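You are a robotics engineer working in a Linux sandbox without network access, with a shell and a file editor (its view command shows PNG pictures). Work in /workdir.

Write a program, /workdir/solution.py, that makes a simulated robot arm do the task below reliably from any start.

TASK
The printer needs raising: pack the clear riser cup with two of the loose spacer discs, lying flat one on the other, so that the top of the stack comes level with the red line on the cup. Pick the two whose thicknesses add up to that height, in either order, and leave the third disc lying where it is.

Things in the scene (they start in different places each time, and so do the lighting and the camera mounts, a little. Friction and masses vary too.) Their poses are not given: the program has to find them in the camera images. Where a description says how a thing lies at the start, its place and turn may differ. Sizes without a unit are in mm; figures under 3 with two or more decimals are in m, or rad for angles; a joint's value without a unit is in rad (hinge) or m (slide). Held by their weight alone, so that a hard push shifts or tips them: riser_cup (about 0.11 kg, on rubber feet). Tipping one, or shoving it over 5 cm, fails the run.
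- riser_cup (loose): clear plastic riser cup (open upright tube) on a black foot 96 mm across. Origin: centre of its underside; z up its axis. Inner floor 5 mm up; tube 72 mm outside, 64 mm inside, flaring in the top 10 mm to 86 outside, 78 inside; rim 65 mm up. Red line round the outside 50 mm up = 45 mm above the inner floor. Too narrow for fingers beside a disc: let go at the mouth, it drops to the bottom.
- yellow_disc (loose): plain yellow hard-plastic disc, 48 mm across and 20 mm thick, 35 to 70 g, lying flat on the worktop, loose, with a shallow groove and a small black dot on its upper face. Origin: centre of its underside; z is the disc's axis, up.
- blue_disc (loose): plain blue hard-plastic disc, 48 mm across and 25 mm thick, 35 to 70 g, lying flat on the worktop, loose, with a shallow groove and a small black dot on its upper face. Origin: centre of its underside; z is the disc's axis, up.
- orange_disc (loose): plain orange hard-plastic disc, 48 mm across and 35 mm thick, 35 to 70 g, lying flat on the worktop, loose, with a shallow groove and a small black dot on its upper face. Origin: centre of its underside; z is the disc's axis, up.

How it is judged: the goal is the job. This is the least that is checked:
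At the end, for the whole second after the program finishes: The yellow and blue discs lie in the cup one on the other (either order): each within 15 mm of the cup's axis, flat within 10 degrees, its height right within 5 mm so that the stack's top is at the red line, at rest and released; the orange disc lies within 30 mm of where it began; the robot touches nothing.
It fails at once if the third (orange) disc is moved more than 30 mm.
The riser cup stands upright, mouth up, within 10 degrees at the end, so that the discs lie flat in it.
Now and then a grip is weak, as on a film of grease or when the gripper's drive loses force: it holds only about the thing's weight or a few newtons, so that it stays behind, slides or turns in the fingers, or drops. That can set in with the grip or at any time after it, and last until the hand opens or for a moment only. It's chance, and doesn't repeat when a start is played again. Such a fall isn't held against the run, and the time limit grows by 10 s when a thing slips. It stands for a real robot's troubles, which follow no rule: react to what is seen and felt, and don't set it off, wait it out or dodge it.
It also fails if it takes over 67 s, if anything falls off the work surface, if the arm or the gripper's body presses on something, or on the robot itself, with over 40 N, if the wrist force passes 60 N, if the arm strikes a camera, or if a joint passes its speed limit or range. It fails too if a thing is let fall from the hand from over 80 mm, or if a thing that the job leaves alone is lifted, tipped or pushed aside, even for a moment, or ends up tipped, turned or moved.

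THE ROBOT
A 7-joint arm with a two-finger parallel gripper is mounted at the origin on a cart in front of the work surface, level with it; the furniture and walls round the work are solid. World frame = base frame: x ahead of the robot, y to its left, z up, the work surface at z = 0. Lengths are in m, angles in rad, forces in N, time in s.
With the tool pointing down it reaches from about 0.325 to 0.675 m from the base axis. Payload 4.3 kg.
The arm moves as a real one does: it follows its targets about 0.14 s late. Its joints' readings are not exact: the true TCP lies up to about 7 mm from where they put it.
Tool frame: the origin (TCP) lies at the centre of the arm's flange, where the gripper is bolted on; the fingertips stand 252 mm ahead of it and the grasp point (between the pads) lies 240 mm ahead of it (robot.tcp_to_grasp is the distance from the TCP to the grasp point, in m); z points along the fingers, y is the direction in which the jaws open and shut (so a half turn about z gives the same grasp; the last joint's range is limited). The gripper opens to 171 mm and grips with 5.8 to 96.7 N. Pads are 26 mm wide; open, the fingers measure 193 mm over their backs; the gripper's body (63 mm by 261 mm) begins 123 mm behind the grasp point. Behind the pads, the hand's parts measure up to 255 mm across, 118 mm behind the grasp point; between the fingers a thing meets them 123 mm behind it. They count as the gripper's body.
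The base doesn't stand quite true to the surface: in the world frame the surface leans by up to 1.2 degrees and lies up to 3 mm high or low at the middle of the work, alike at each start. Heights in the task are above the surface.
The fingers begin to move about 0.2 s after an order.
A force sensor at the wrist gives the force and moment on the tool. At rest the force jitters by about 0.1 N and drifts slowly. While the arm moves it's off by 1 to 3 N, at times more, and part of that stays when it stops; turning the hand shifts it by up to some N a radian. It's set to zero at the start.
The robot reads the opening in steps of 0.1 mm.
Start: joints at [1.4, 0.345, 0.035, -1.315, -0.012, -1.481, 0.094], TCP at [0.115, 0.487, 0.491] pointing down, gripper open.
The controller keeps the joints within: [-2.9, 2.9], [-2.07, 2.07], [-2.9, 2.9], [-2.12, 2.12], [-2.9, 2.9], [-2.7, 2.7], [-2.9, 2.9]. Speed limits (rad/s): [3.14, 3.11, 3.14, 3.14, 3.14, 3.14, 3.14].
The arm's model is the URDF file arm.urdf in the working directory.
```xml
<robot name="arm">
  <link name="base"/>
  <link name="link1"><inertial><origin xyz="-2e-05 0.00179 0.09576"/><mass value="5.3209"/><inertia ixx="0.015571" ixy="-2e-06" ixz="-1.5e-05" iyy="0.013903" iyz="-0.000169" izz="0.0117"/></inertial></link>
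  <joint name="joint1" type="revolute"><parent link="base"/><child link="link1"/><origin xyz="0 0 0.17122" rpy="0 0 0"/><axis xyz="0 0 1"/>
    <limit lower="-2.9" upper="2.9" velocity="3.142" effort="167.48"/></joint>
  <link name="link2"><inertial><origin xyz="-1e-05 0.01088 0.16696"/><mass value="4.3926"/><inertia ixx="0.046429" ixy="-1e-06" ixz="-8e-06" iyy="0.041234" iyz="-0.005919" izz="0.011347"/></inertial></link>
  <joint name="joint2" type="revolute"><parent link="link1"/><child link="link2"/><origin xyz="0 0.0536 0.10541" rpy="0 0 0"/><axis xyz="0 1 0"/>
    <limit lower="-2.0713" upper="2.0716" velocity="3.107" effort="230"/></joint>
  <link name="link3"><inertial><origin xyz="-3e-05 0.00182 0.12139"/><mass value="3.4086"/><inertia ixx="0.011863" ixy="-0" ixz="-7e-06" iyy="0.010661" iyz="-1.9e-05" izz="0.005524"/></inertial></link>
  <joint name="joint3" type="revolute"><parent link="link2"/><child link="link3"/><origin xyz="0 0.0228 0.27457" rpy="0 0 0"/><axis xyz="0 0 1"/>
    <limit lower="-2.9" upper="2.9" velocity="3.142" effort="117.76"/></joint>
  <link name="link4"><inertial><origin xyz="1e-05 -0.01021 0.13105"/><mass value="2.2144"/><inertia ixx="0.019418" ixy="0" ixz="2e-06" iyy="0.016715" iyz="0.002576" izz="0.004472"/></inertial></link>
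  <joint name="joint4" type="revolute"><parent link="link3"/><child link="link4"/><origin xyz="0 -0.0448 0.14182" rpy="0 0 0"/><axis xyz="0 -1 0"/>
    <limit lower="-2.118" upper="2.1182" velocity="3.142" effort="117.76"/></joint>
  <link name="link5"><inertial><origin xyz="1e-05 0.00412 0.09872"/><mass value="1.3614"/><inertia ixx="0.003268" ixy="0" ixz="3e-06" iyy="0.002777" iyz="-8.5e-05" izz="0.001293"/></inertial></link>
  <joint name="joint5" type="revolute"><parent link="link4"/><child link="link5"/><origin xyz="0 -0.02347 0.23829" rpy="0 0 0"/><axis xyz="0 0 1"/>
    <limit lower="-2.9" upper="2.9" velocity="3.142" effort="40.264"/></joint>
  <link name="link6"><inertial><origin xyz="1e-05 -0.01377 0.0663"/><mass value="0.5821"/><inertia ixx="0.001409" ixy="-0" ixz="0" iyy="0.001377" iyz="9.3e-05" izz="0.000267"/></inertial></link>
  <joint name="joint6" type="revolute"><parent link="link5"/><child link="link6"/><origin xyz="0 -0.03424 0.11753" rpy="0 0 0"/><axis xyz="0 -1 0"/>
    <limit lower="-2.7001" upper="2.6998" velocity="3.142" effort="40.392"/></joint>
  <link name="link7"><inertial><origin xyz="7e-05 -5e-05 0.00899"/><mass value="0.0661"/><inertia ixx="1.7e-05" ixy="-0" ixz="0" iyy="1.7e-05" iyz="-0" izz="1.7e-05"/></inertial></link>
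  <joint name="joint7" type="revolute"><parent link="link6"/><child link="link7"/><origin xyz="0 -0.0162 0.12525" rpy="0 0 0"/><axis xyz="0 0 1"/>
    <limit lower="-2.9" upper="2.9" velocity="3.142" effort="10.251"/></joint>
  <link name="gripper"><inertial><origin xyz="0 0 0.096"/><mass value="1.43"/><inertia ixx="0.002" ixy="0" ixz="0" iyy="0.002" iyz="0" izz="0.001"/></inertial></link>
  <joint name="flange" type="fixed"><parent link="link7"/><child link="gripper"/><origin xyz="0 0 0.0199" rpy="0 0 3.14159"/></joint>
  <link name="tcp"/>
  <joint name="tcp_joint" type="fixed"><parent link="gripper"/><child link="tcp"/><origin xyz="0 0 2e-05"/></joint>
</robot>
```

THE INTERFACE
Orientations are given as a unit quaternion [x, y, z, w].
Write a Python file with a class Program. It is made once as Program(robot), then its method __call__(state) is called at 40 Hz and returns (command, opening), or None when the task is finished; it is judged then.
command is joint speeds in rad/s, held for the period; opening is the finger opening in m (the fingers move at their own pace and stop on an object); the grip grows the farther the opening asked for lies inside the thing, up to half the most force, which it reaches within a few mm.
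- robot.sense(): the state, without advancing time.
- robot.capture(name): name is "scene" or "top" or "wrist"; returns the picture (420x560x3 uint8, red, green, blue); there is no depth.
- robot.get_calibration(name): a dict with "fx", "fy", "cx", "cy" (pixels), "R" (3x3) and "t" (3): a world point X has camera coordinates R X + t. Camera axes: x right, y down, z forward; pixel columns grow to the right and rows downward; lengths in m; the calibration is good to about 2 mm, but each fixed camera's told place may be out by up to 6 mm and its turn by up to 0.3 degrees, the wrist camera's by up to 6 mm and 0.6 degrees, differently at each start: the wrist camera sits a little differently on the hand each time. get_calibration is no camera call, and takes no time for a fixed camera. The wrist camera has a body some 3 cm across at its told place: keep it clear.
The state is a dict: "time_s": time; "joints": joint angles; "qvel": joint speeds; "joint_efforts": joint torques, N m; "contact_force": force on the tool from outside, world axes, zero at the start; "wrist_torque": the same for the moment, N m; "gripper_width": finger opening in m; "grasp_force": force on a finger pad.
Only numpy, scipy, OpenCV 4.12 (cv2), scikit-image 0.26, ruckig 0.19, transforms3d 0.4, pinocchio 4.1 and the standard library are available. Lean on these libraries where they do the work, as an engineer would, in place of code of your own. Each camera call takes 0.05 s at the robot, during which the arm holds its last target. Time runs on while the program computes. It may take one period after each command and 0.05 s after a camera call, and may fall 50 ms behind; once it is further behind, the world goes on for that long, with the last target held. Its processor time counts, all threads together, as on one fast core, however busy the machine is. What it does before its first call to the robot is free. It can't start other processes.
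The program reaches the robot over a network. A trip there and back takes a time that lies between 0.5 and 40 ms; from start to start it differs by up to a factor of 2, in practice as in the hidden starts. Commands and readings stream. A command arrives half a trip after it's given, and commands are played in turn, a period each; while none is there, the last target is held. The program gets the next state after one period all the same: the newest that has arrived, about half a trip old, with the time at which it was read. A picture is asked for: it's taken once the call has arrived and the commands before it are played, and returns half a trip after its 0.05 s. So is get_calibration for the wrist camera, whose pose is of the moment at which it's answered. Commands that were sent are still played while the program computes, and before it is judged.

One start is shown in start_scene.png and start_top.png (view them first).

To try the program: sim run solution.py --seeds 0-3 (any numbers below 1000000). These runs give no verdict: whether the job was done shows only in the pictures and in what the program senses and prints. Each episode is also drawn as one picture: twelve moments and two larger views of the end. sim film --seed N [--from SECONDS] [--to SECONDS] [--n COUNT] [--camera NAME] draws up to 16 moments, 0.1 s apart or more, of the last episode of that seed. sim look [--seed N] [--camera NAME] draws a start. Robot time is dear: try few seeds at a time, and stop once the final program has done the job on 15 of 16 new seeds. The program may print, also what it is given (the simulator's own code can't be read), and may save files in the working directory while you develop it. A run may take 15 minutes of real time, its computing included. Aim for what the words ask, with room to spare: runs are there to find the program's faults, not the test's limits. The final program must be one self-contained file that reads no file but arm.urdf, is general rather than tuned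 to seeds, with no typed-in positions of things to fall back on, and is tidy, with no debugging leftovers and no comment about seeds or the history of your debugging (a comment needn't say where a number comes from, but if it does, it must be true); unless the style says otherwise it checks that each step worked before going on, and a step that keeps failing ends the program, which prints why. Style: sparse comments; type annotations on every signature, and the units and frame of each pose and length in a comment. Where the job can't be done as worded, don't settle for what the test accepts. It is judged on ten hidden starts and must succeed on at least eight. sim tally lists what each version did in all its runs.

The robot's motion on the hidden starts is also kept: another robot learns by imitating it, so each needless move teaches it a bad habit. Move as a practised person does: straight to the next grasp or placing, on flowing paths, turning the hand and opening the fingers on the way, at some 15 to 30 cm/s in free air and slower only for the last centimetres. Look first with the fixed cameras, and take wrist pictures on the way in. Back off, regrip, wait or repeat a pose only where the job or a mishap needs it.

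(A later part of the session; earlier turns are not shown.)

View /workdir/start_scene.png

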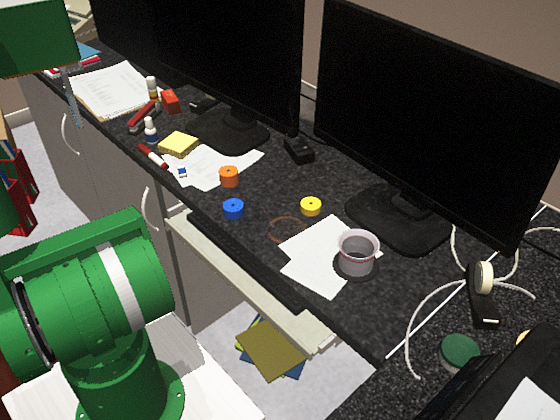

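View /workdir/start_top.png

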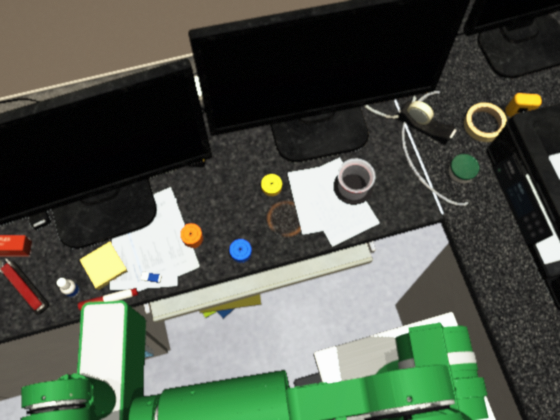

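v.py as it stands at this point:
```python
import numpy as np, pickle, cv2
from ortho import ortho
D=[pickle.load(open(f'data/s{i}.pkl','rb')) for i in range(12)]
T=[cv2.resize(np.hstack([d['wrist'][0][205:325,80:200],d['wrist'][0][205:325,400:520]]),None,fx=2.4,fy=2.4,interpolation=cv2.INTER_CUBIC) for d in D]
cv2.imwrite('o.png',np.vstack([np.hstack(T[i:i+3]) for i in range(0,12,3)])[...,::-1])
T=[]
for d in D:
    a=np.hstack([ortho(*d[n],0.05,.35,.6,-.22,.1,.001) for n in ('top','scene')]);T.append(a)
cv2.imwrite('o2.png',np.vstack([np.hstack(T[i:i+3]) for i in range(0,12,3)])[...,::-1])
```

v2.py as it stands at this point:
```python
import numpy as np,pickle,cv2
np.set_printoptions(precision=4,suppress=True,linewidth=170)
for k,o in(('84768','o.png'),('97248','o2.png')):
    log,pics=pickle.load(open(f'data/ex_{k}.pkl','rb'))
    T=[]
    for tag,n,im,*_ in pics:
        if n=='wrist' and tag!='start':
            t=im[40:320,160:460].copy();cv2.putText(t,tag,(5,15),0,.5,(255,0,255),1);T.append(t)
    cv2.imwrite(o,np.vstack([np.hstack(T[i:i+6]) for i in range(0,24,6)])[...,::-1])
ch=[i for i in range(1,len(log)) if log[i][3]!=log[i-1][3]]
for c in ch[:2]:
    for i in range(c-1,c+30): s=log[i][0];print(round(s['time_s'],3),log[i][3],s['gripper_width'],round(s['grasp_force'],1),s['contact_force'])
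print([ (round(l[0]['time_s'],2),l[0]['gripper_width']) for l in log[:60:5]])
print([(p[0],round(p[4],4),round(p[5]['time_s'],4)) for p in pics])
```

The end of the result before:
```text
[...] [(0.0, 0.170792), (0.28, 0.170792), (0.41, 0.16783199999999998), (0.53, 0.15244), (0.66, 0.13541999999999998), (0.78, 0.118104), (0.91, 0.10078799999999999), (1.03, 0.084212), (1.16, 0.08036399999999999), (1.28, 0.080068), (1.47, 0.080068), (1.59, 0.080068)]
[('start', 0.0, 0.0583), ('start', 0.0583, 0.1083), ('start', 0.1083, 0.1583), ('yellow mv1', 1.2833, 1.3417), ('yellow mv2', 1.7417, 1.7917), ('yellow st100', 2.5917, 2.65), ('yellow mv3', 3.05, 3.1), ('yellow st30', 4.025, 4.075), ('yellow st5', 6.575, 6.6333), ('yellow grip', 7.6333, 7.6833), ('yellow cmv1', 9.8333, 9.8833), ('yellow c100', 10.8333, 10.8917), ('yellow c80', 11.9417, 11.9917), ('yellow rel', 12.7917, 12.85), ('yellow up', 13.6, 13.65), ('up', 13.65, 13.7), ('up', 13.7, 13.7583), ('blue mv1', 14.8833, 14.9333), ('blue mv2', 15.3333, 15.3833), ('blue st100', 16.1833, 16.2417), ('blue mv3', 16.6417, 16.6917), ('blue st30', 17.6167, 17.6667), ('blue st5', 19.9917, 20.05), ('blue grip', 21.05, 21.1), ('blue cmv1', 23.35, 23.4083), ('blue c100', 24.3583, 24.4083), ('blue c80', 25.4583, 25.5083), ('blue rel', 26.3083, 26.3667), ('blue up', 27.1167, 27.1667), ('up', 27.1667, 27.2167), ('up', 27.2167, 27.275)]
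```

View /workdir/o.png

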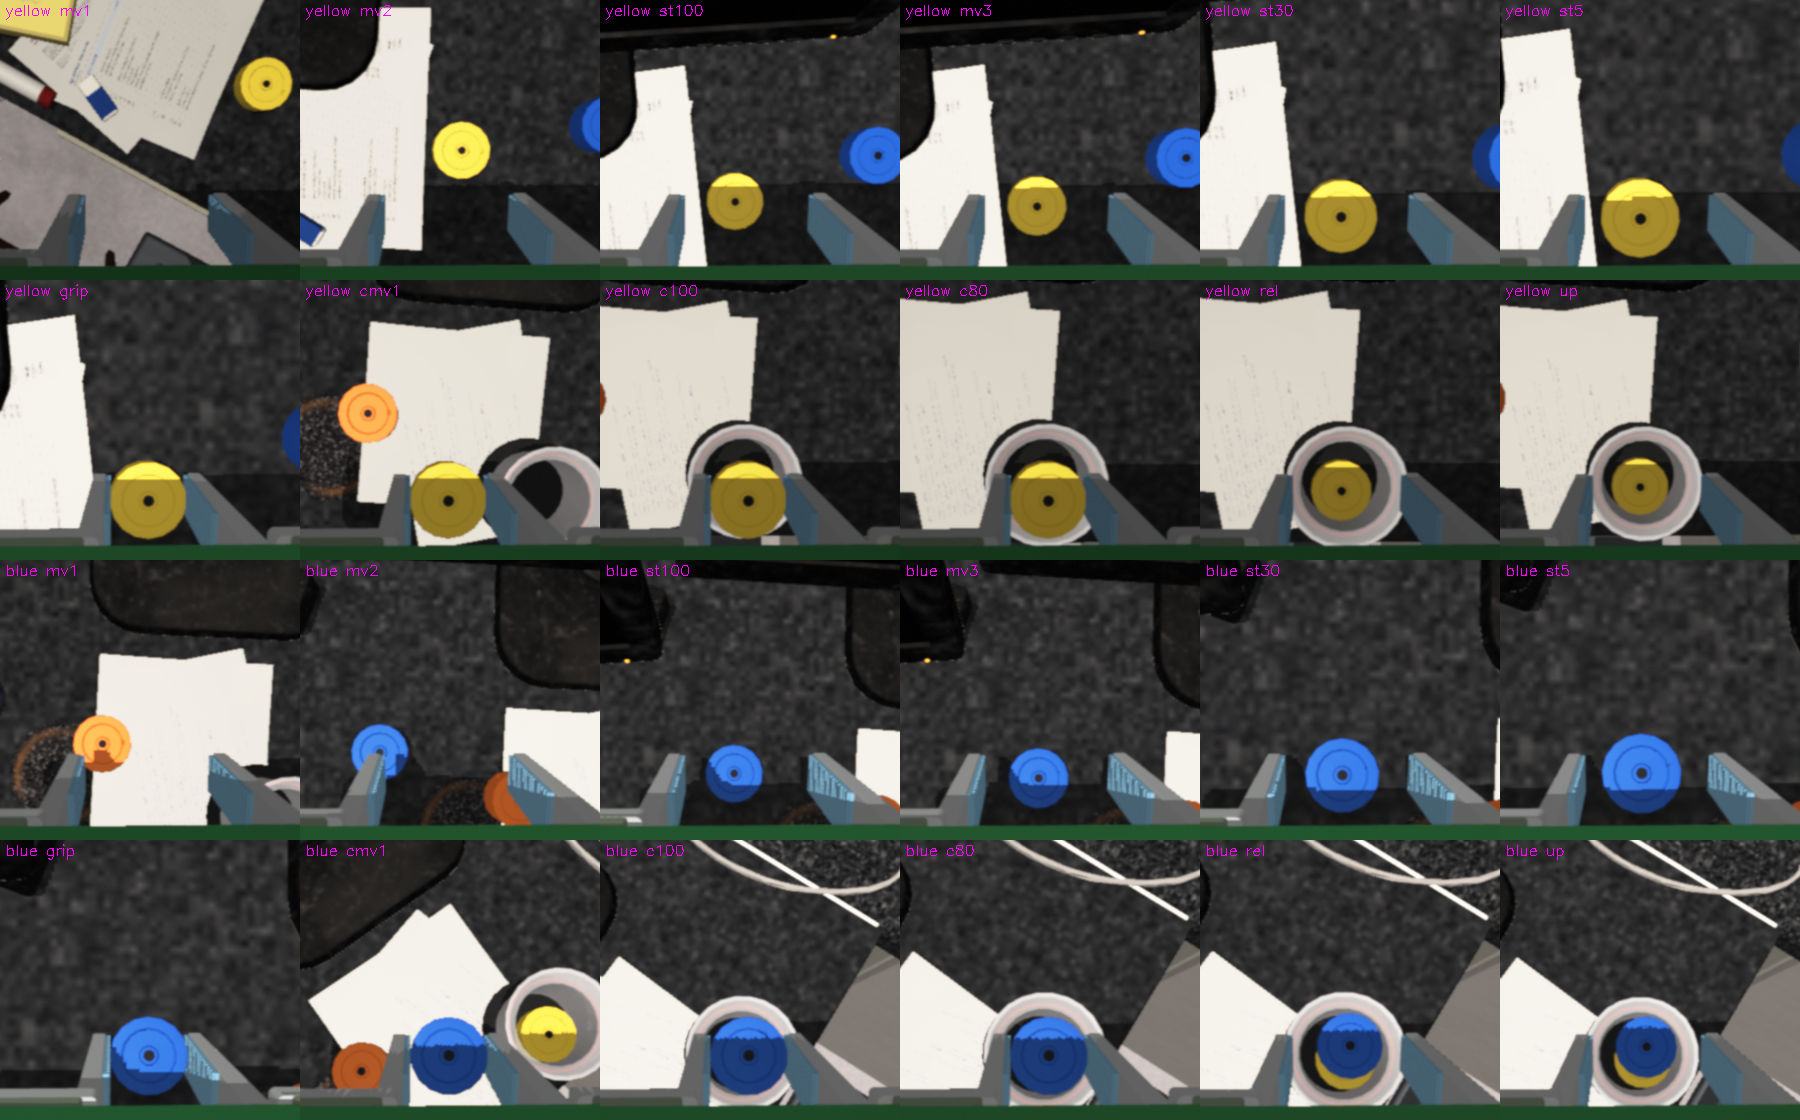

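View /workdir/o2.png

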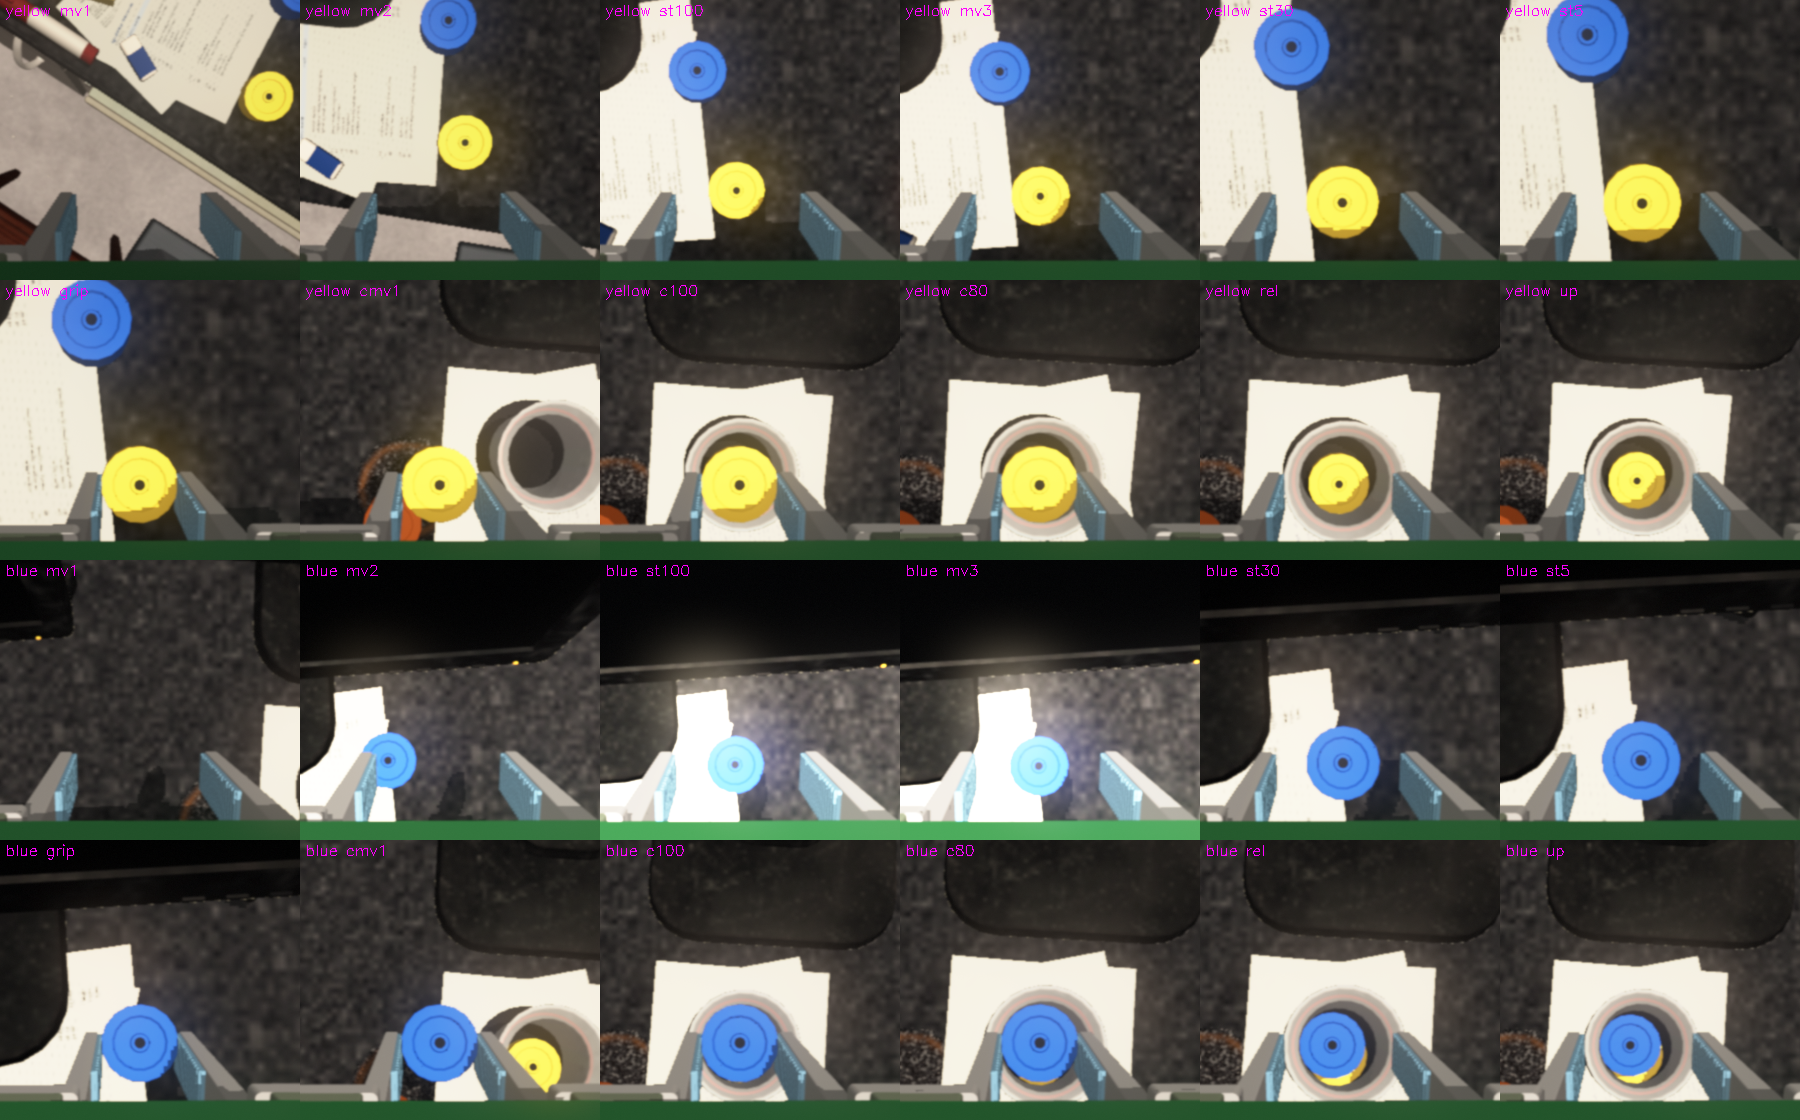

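```bash
cd /workdir; cat > p3.py <<'E'


def outward(outline: Outline) -> Array:
    step = outline[1] - outline[0]
    return step / (np.linalg.norm(step, axis=1, keepdims=True) + 1e-12)


def best_shift(image: Array, outline: Outline, clear: Array, reach: int) -> Array:
    """The shift (px) that lays most of the outline on edges running the same way."""
    steps = np.arange(-reach, reach + 1, 1.5)
    shifts = np.stack(np.meshgrid(steps, steps), -1).reshape(-1, 1, 2)
    points, normals = (outline[0] + shifts).astype(np.float32), outward(outline).astype(np.float32)
    change = cv2.absdiff(sample(image, points + normals), sample(image, points - normals))
    votes = np.minimum(cv2.cvtColor(change, cv2.COLOR_RGB2GRAY), 20)
    seen = sample(clear, points) > 0
    return shifts[np.argmax((votes * seen).sum(1) / (seen.sum(1) + 10)), 0]


def nearest_edges(image: Array, outline: Outline, clear: Array, reach: float) -> tuple[Array, Array]:
    """The strongest edge across each outline point (px), and which of them are sound."""
    steps = np.arange(-reach - 1.0, reach + 1.01, 0.25)
    normals = outward(outline)
    profiles = sample(image, outline[0][:, None] + steps[:, None] * normals[:, None])
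    change = np.linalg.norm(np.atleast_3d(profiles[:, 8:] - profiles[:, :-8]), axis=2)
    peak = change.argmax(1)
    edges = outline[0] + steps[peak + 4, None] * normals
    seen = sample(clear, edges[None])[0] > 0
    return edges, seen & (change.max(1) > 8.0) & (peak > 0) & (peak < change.shape[1] - 1)


def fit_outline(image: Array, clear: Array, model: Callable[[Array], Outline], spread: Array,
                search: int = 0, reaches: tuple[float, ...] = (3.5, 2.0)) -> tuple[Array, float]:
    """Fit a model's parameters (expected at 0 +- spread) to the edges in the picture's clear part.
    Also returns the share of the outline in view that ends up on an edge."""

    def solve(start: Array, edges: Array, normals: Array, sound: Array) -> tuple[Array, Array]:
        def misses(x: Array) -> Array:
            return np.append(((model(x * spread)[0] - edges) * normals).sum(1)[sound], 0.7 * x)

        result = least_squares(misses, start, loss="soft_l1", f_scale=0.5, max_nfev=6, ftol=1e-3)
        return result.x, result.fun[:-len(start)]

    x = np.zeros(len(spread))
    outline = model(x)
    if search:
        shifted = outline[0] + best_shift(image, outline, clear, search)
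        x = least_squares(lambda y: np.append(model(y * spread)[0] - shifted, y), x, method="lm", ftol=1e-3).x
    image = image.astype(np.float32)
    for reach in reaches:
        outline = model(x * spread)
        edges, sound = nearest_edges(image, outline, clear, reach)
        x, left = solve(x, edges, outward(outline), sound)
    in_view = np.count_nonzero(sample(clear, outline[0][None]))
    return x * spread, np.sum(np.abs(left) < 1.0) / max(in_view, len(outline[0]) / 3)


def disc_outline(view: View, top: Array, axis: Array, thickness: float) -> Outline:
    """Silhouette of a disc from the centre of its upper face (m) and its axis, in the view's frame."""
    radial = CIRCLE @ pin.Quaternion.FromTwoVectors(UP, axis).matrix().T
    side_shows = radial @ (view.pose.translation - top) > DISC_RADIUS
    points = top + DISC_RADIUS * radial - thickness * np.outer(side_shows, axis)
    return view.project(points), view.project(points + 0.001 * radial)


def cup_outline(view: View, base: Array) -> Outline:
    """The cup's circular edges, from the centre of its underside (m, world)."""
    points = base + np.vstack([radius * CIRCLE + height * UP for radius, height in CUP_EDGES])
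    return view.project(points), view.project(points + 0.001 * np.tile(CIRCLE, (len(CUP_EDGES), 1)))


def pad_outline(view: View, width: float) -> Outline:
    """Edges of both finger pads at the given opening (m), for a view posed in the tool frame."""
    along = np.linspace(0.15, 0.85, 10)[:, None]
    w, points, normals = PAD_HALF_WIDTH, [], []
    for y in (-width / 2, width / 2):
        for a, b, normal in (((-w, y, PAD_END), (w, y, PAD_END), (0, 0, 1)),
                             ((w, y, PAD_END), (w, y, PAD_END - 0.07), (1, 0, 0)),
                             ((-w, y, PAD_END), (-w, y, PAD_END - 0.03), (-1, 0, 0))):
            points.append(along * a + (1 - along) * b)
            normals.append(np.tile(normal, (len(along), 1)))
    return view.project(np.vstack(points)), view.project(np.vstack(points) + 0.001 * np.vstack(normals))


def body_row(image: Array) -> int:
    """The first row of a wrist picture that the gripper's green body hides."""
    rows = np.median(image[:, ::8], axis=1)
    green = (rows[:, 1] > 1.25 * rows[:, 0]) & (rows[:, 1] > 1.15 * rows[:, 2])
    return int(np.flatnonzero(~green).max()) - 1


def find_mount(view: View, width: float) -> tuple[pin.SE3, float]:
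    """The wrist camera's true pose (m, tool frame), from where it sees the blue finger pads."""
    rgb = cv2.GaussianBlur(view.image.astype(np.float32), (0, 0), 0.7)
    blueness = 400 * np.clip((rgb[..., 2] - rgb[..., 0]) / (rgb[..., 2] + rgb[..., 0] + 10), -0.03, 0.25)
    clear = np.ones(blueness.shape, np.uint8)
    clear[body_row(view.image) - 2:] = 0

    def mount(x: Array) -> pin.SE3:
        return pin.SE3(pin.exp3(x[3:]) @ view.pose.rotation, view.pose.translation + x[:3])

    x, share = fit_outline(blueness, clear, lambda x: pad_outline(view.posed(mount(x)), width),
                           np.repeat([0.003, 0.005], 3), reaches=(12.0, 6.0, 2.5))
    return mount(x), share
E
sed -i 's/^CUP_LINE_RADIUS.*/&\nCUP_EDGES = ((0.043, 0.065), (0.032, 0.055), (0.032, 0.005), (0.048, 0.004))  # radius, height/' p1.py
cat p1.py p2.py p3.py > lib.py
cat > t3.py <<'E'
from lib import *
import pickle,time
np.set_printoptions(precision=1,suppress=True,linewidth=170)
arm=Arm();T=[]
def draw(im,o,k=3):
    im=cv2.resize(im,None,fx=k,fy=k,interpolation=cv2.INTER_CUBIC)
    for p in o[0]: cv2.circle(im,tuple(((p+.5)*k-.5).round().astype(int).tolist()),1,(255,0,255),-1)
    return im
for i in range(12):
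    d=pickle.load(open(f'data/s{i}.pkl','rb'))
    v=View.from_calibration(*d['wrist']);v=v.posed(arm.tcp(d['st']['joints']).actInv(v.pose));t=time.time()
    m,s=find_mount(v,d['st']['gripper_width']);print(i,(m.translation-v.pose.translation)*1e3,np.degrees(pin.log3(m.rotation@v.pose.rotation.T)).round(2).tolist(),round(s,2),body_row(v.image),round(time.time()-t,3))
    a=draw(v.image,pad_outline(v.posed(m),.1708));T.append(np.hstack([a[640:930,300:560],a[640:930,1260:1560]]))
cv2.imwrite('o.png',np.vstack([np.hstack(T[i:i+3]) for i in range(0,12,3)])[...,::-1])
for k,D,cup in(('84768',{'yellow':(.4988,.3289),'blue':(.5367,.208)},(.425,-.049)),('97248',{'yellow':(.44,.338),'blue':(.5397,.37)},(.494,.025))):
    log,pics=pickle.load(open(f'data/ex_{k}.pkl','rb'))
    ts=np.array([l[0]['time_s'] for l in log]+[p[5]['time_s'] for p in pics]);Q=np.array([l[0]['joints'] for l in log]+[p[5]['joints'] for p in pics]);o=ts.argsort();ts=ts[o];Q=Q[o]
    for tag,n,im,cal,t0,st in pics:
        if n!='wrist': continue
        v=View.from_calibration(im,cal)
        if tag=='start':
            m,_=find_mount(v.posed(arm.tcp(st['joints']).actInv(v.pose)),st['gripper_width']);clear=np.ones((420,560),'u1');clear[body_row(im)-2:]=0;continue
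        name,ph=tag.split();out=f'{tag:12s}'
        for lag in ((0,.025,.05) if 'mv' in ph else (0,)):
            tcp=arm.tcp(np.array([np.interp(st['time_s']-lag,ts,q) for q in Q.T]));v=v.posed(tcp*m);t=time.time()
            if ph[:2] in('mv','st','gr'):
                p=np.r_[D[name],.008+THICKNESS[name]]
                x,s=fit_outline(im,clear,lambda x:disc_outline(v,p+x,UP,THICKNESS[name]),np.array([.01,.01,.02]),20);r=p+x-THICKNESS[name]*UP
            else:
                p=np.r_[cup,.006];x,s=fit_outline(im,clear,lambda x:cup_outline(v,p+x),np.array([.01,.01,.02]),20);r=p+x
            out+=f' {r*1e3} {s:.2f} {1e3*(time.time()-t):.0f}ms |'
        print(out)
E
OMP_NUM_THREADS=1 python t3.py
```

View /workdir/o.png

```text
0 [ 4.5 -0.5 -0.7] [-0.22, -0.09, 0.29] 0.52 304 0.027
1 [0.6 6.3 4.2] [-0.12, 0.24, -0.06] 0.5 300 0.021
2 [1.1 0.2 1.6] [-0.0, 0.03, 0.0] 0.1 303 0.021
3 [ 3.9  0.5 -0.7] [-0.22, -0.33, 0.73] 0.47 293 0.018
4 [ 0.6  0.9 -5.8] [-0.17, -0.19, 0.22] 0.71 277 0.016
5 [-2.6 -1.4 -4.1] [-0.02, -0.18, -0.08] 0.5 271 0.018
6 [-0.  -3.1 -0.3] [0.02, 0.08, -0.61] 0.78 298 0.017
7 [ 3.5  1.4 -2.8] [-0.04, -0.12, 0.43] 0.57 292 0.018
8 [0.2 4.1 3.1] [0.03, 0.17, -0.61] 0.8 297 0.016
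9 [ 1.4 -3.1 -1.2] [-0.06, -0.22, 0.05] 0.47 293 0.018
10 [2.5 6.8 3.7] [-0.08, 0.41, -0.7] 0.45 296 0.017
11 [ 2.7 -0.2 -0.1] [-0.01, 0.21, -0.49] 0.93 301 0.018
yellow mv1   [504.8 322.4   2.7] 0.93 6ms | [499.8 328.5   5.2] 0.95 5ms | [494.7 334.6   7.8] 0.92 5ms |
yellow mv2   [506.5 329.1  10.1] 1.00 5ms | [501.  331.7  10.7] 1.00 5ms | [495.4 334.3  11.2] 1.00 5ms |
yellow st100 [495.6 333.9   8.2] 1.00 5ms |
yellow mv3   [494.9 333.1   0.4] 1.00 5ms | [495.1 333.5   4.1] 0.97 5ms | [495.3 333.8   7.7] 0.98 5ms |
yellow st30  [494.9 332.8   6.8] 0.87 5ms |
yellow st5   [495.3 333.    8.1] 0.82 5ms |
yellow grip  [494.2 329.4   5.4] 0.78 5ms |
yellow cmv1  [424.  -63.9   3. ] 0.46 10ms | [425.4 -57.    3.3] 0.45 9ms | [426.6 -50.4   3. ] 0.45 10ms |
yellow c100  [427.5 -49.2   2.9] 0.48 9ms |
yellow c80   [427.3 -49.1   4.2] 0.48 11ms |
yellow rel   [425.2 -49.1   4.4] 0.66 9ms |
yellow up    [425.2 -48.9   3.6] 0.67 10ms |
blue mv1     [542.8 226.    8.8] 0.93 5ms | [539.8 219.7   8.1] 0.92 5ms | [536.7 213.4   7.9] 0.92 5ms |
blue mv2     [540.5 224.3   7.5] 0.83 6ms | [538.  218.9   7.8] 0.83 5ms | [535.5 213.6   7.8] 0.83 5ms |
blue st100   [534.9 213.5   7. ] 1.00 5ms |
blue mv3     [534.2 213.1   0.3] 1.00 5ms | [534.6 213.2   3.8] 1.00 5ms | [534.9 213.4   7.8] 1.00 4ms |
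blue st30    [534.6 212.5   7. ] 1.00 6ms |
blue st5     [535.1 212.7   7.9] 1.00 5ms |
blue grip    [534.8 208.9   6.9] 0.97 5ms |
blue cmv1    [416.5 -57.9   0.7] 0.55 11ms | [420.6 -52.6   0.5] 0.58 11ms | [424.6 -47.1   0.6] 0.57 11ms |
blue c100    [424.7 -46.7   8.5] 0.32 10ms |
blue c80     [426.1 -46.3   4.5] 0.57 11ms |
blue rel     [425.7 -46.5   4.9] 0.55 10ms |
blue up      [425.9 -46.6   3.5] 0.54 11ms |
yellow mv1   [456.4 323.5  -2.2] 0.82 7ms | [452.  329.6  -0.9] 0.85 5ms | [447.2 335.8   1.1] 0.85 5ms |
yellow mv2   [455.4 328.3   1.3] 0.98 6ms | [450.6 331.9   3.6] 0.97 5ms | [445.7 335.4   5.8] 0.97 5ms |
yellow st100 [445.6 334.5   5.5] 0.97 5ms |
yellow mv3   [444.9 333.7  -2.9] 0.95 6ms | [445.1 334.1   0.5] 0.97 6ms | [445.5 334.4   4.6] 0.97 6ms |
yellow st30  [445.  333.7   3.4] 0.95 6ms |
yellow st5   [445.5 334.1   4.3] 0.97 6ms |
yellow grip  [445.  337.3   3.4] 0.92 6ms |
yellow cmv1  [502.8   6.4  -0.2] 0.63 11ms | [501.7  13.2  -0.3] 0.63 11ms | [500.4  20.1  -0.2] 0.64 11ms |
yellow c100  [499.9  19.7   2.6] 0.49 10ms |
yellow c80   [499.8  19.4   1.7] 0.59 11ms |
yellow rel   [497.1  17.8   0.9] 0.68 10ms |
yellow up    [497.3  18.    0.9] 0.70 11ms |
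blue mv1     [548.4 385.   -1.5] 0.92 7ms | [546.8 377.4  -1.7] 0.93 5ms | [545.  370.1  -1.8] 0.93 6ms |
blue mv2     [546.4 377.3   1.7] 0.77 5ms | [545.8 371.9   1.9] 0.80 5ms | [545.1 366.5   2. ] 0.80 5ms |
blue st100   [545.3 365.6  -0.8] 0.93 6ms |
blue mv3     [544.8 365.3  -8.1] 0.88 6ms | [545.1 365.4  -4.5] 0.90 6ms | [545.4 365.4  -0.7] 0.90 6ms |
blue st30    [545.  365.8   2.2] 1.00 6ms |
blue st5     [545.3 366.3   3.5] 1.00 5ms |
blue grip    [545.1 368.5   2.1] 0.95 6ms |
blue cmv1    [495.5   4.3  -3.8] 0.24 11ms | [496.6  10.2   2.5] 0.52 11ms | [497.4  17.5   3.5] 0.49 11ms |
blue c100    [498.   17.9   3. ] 0.40 11ms |
blue c80     [498.3  17.9  -0.8] 0.36 11ms |
blue rel     [497.6  18.1   1.1] 0.60 11ms |
blue up      [497.7  18.3   1.5] 0.63 10ms |
```

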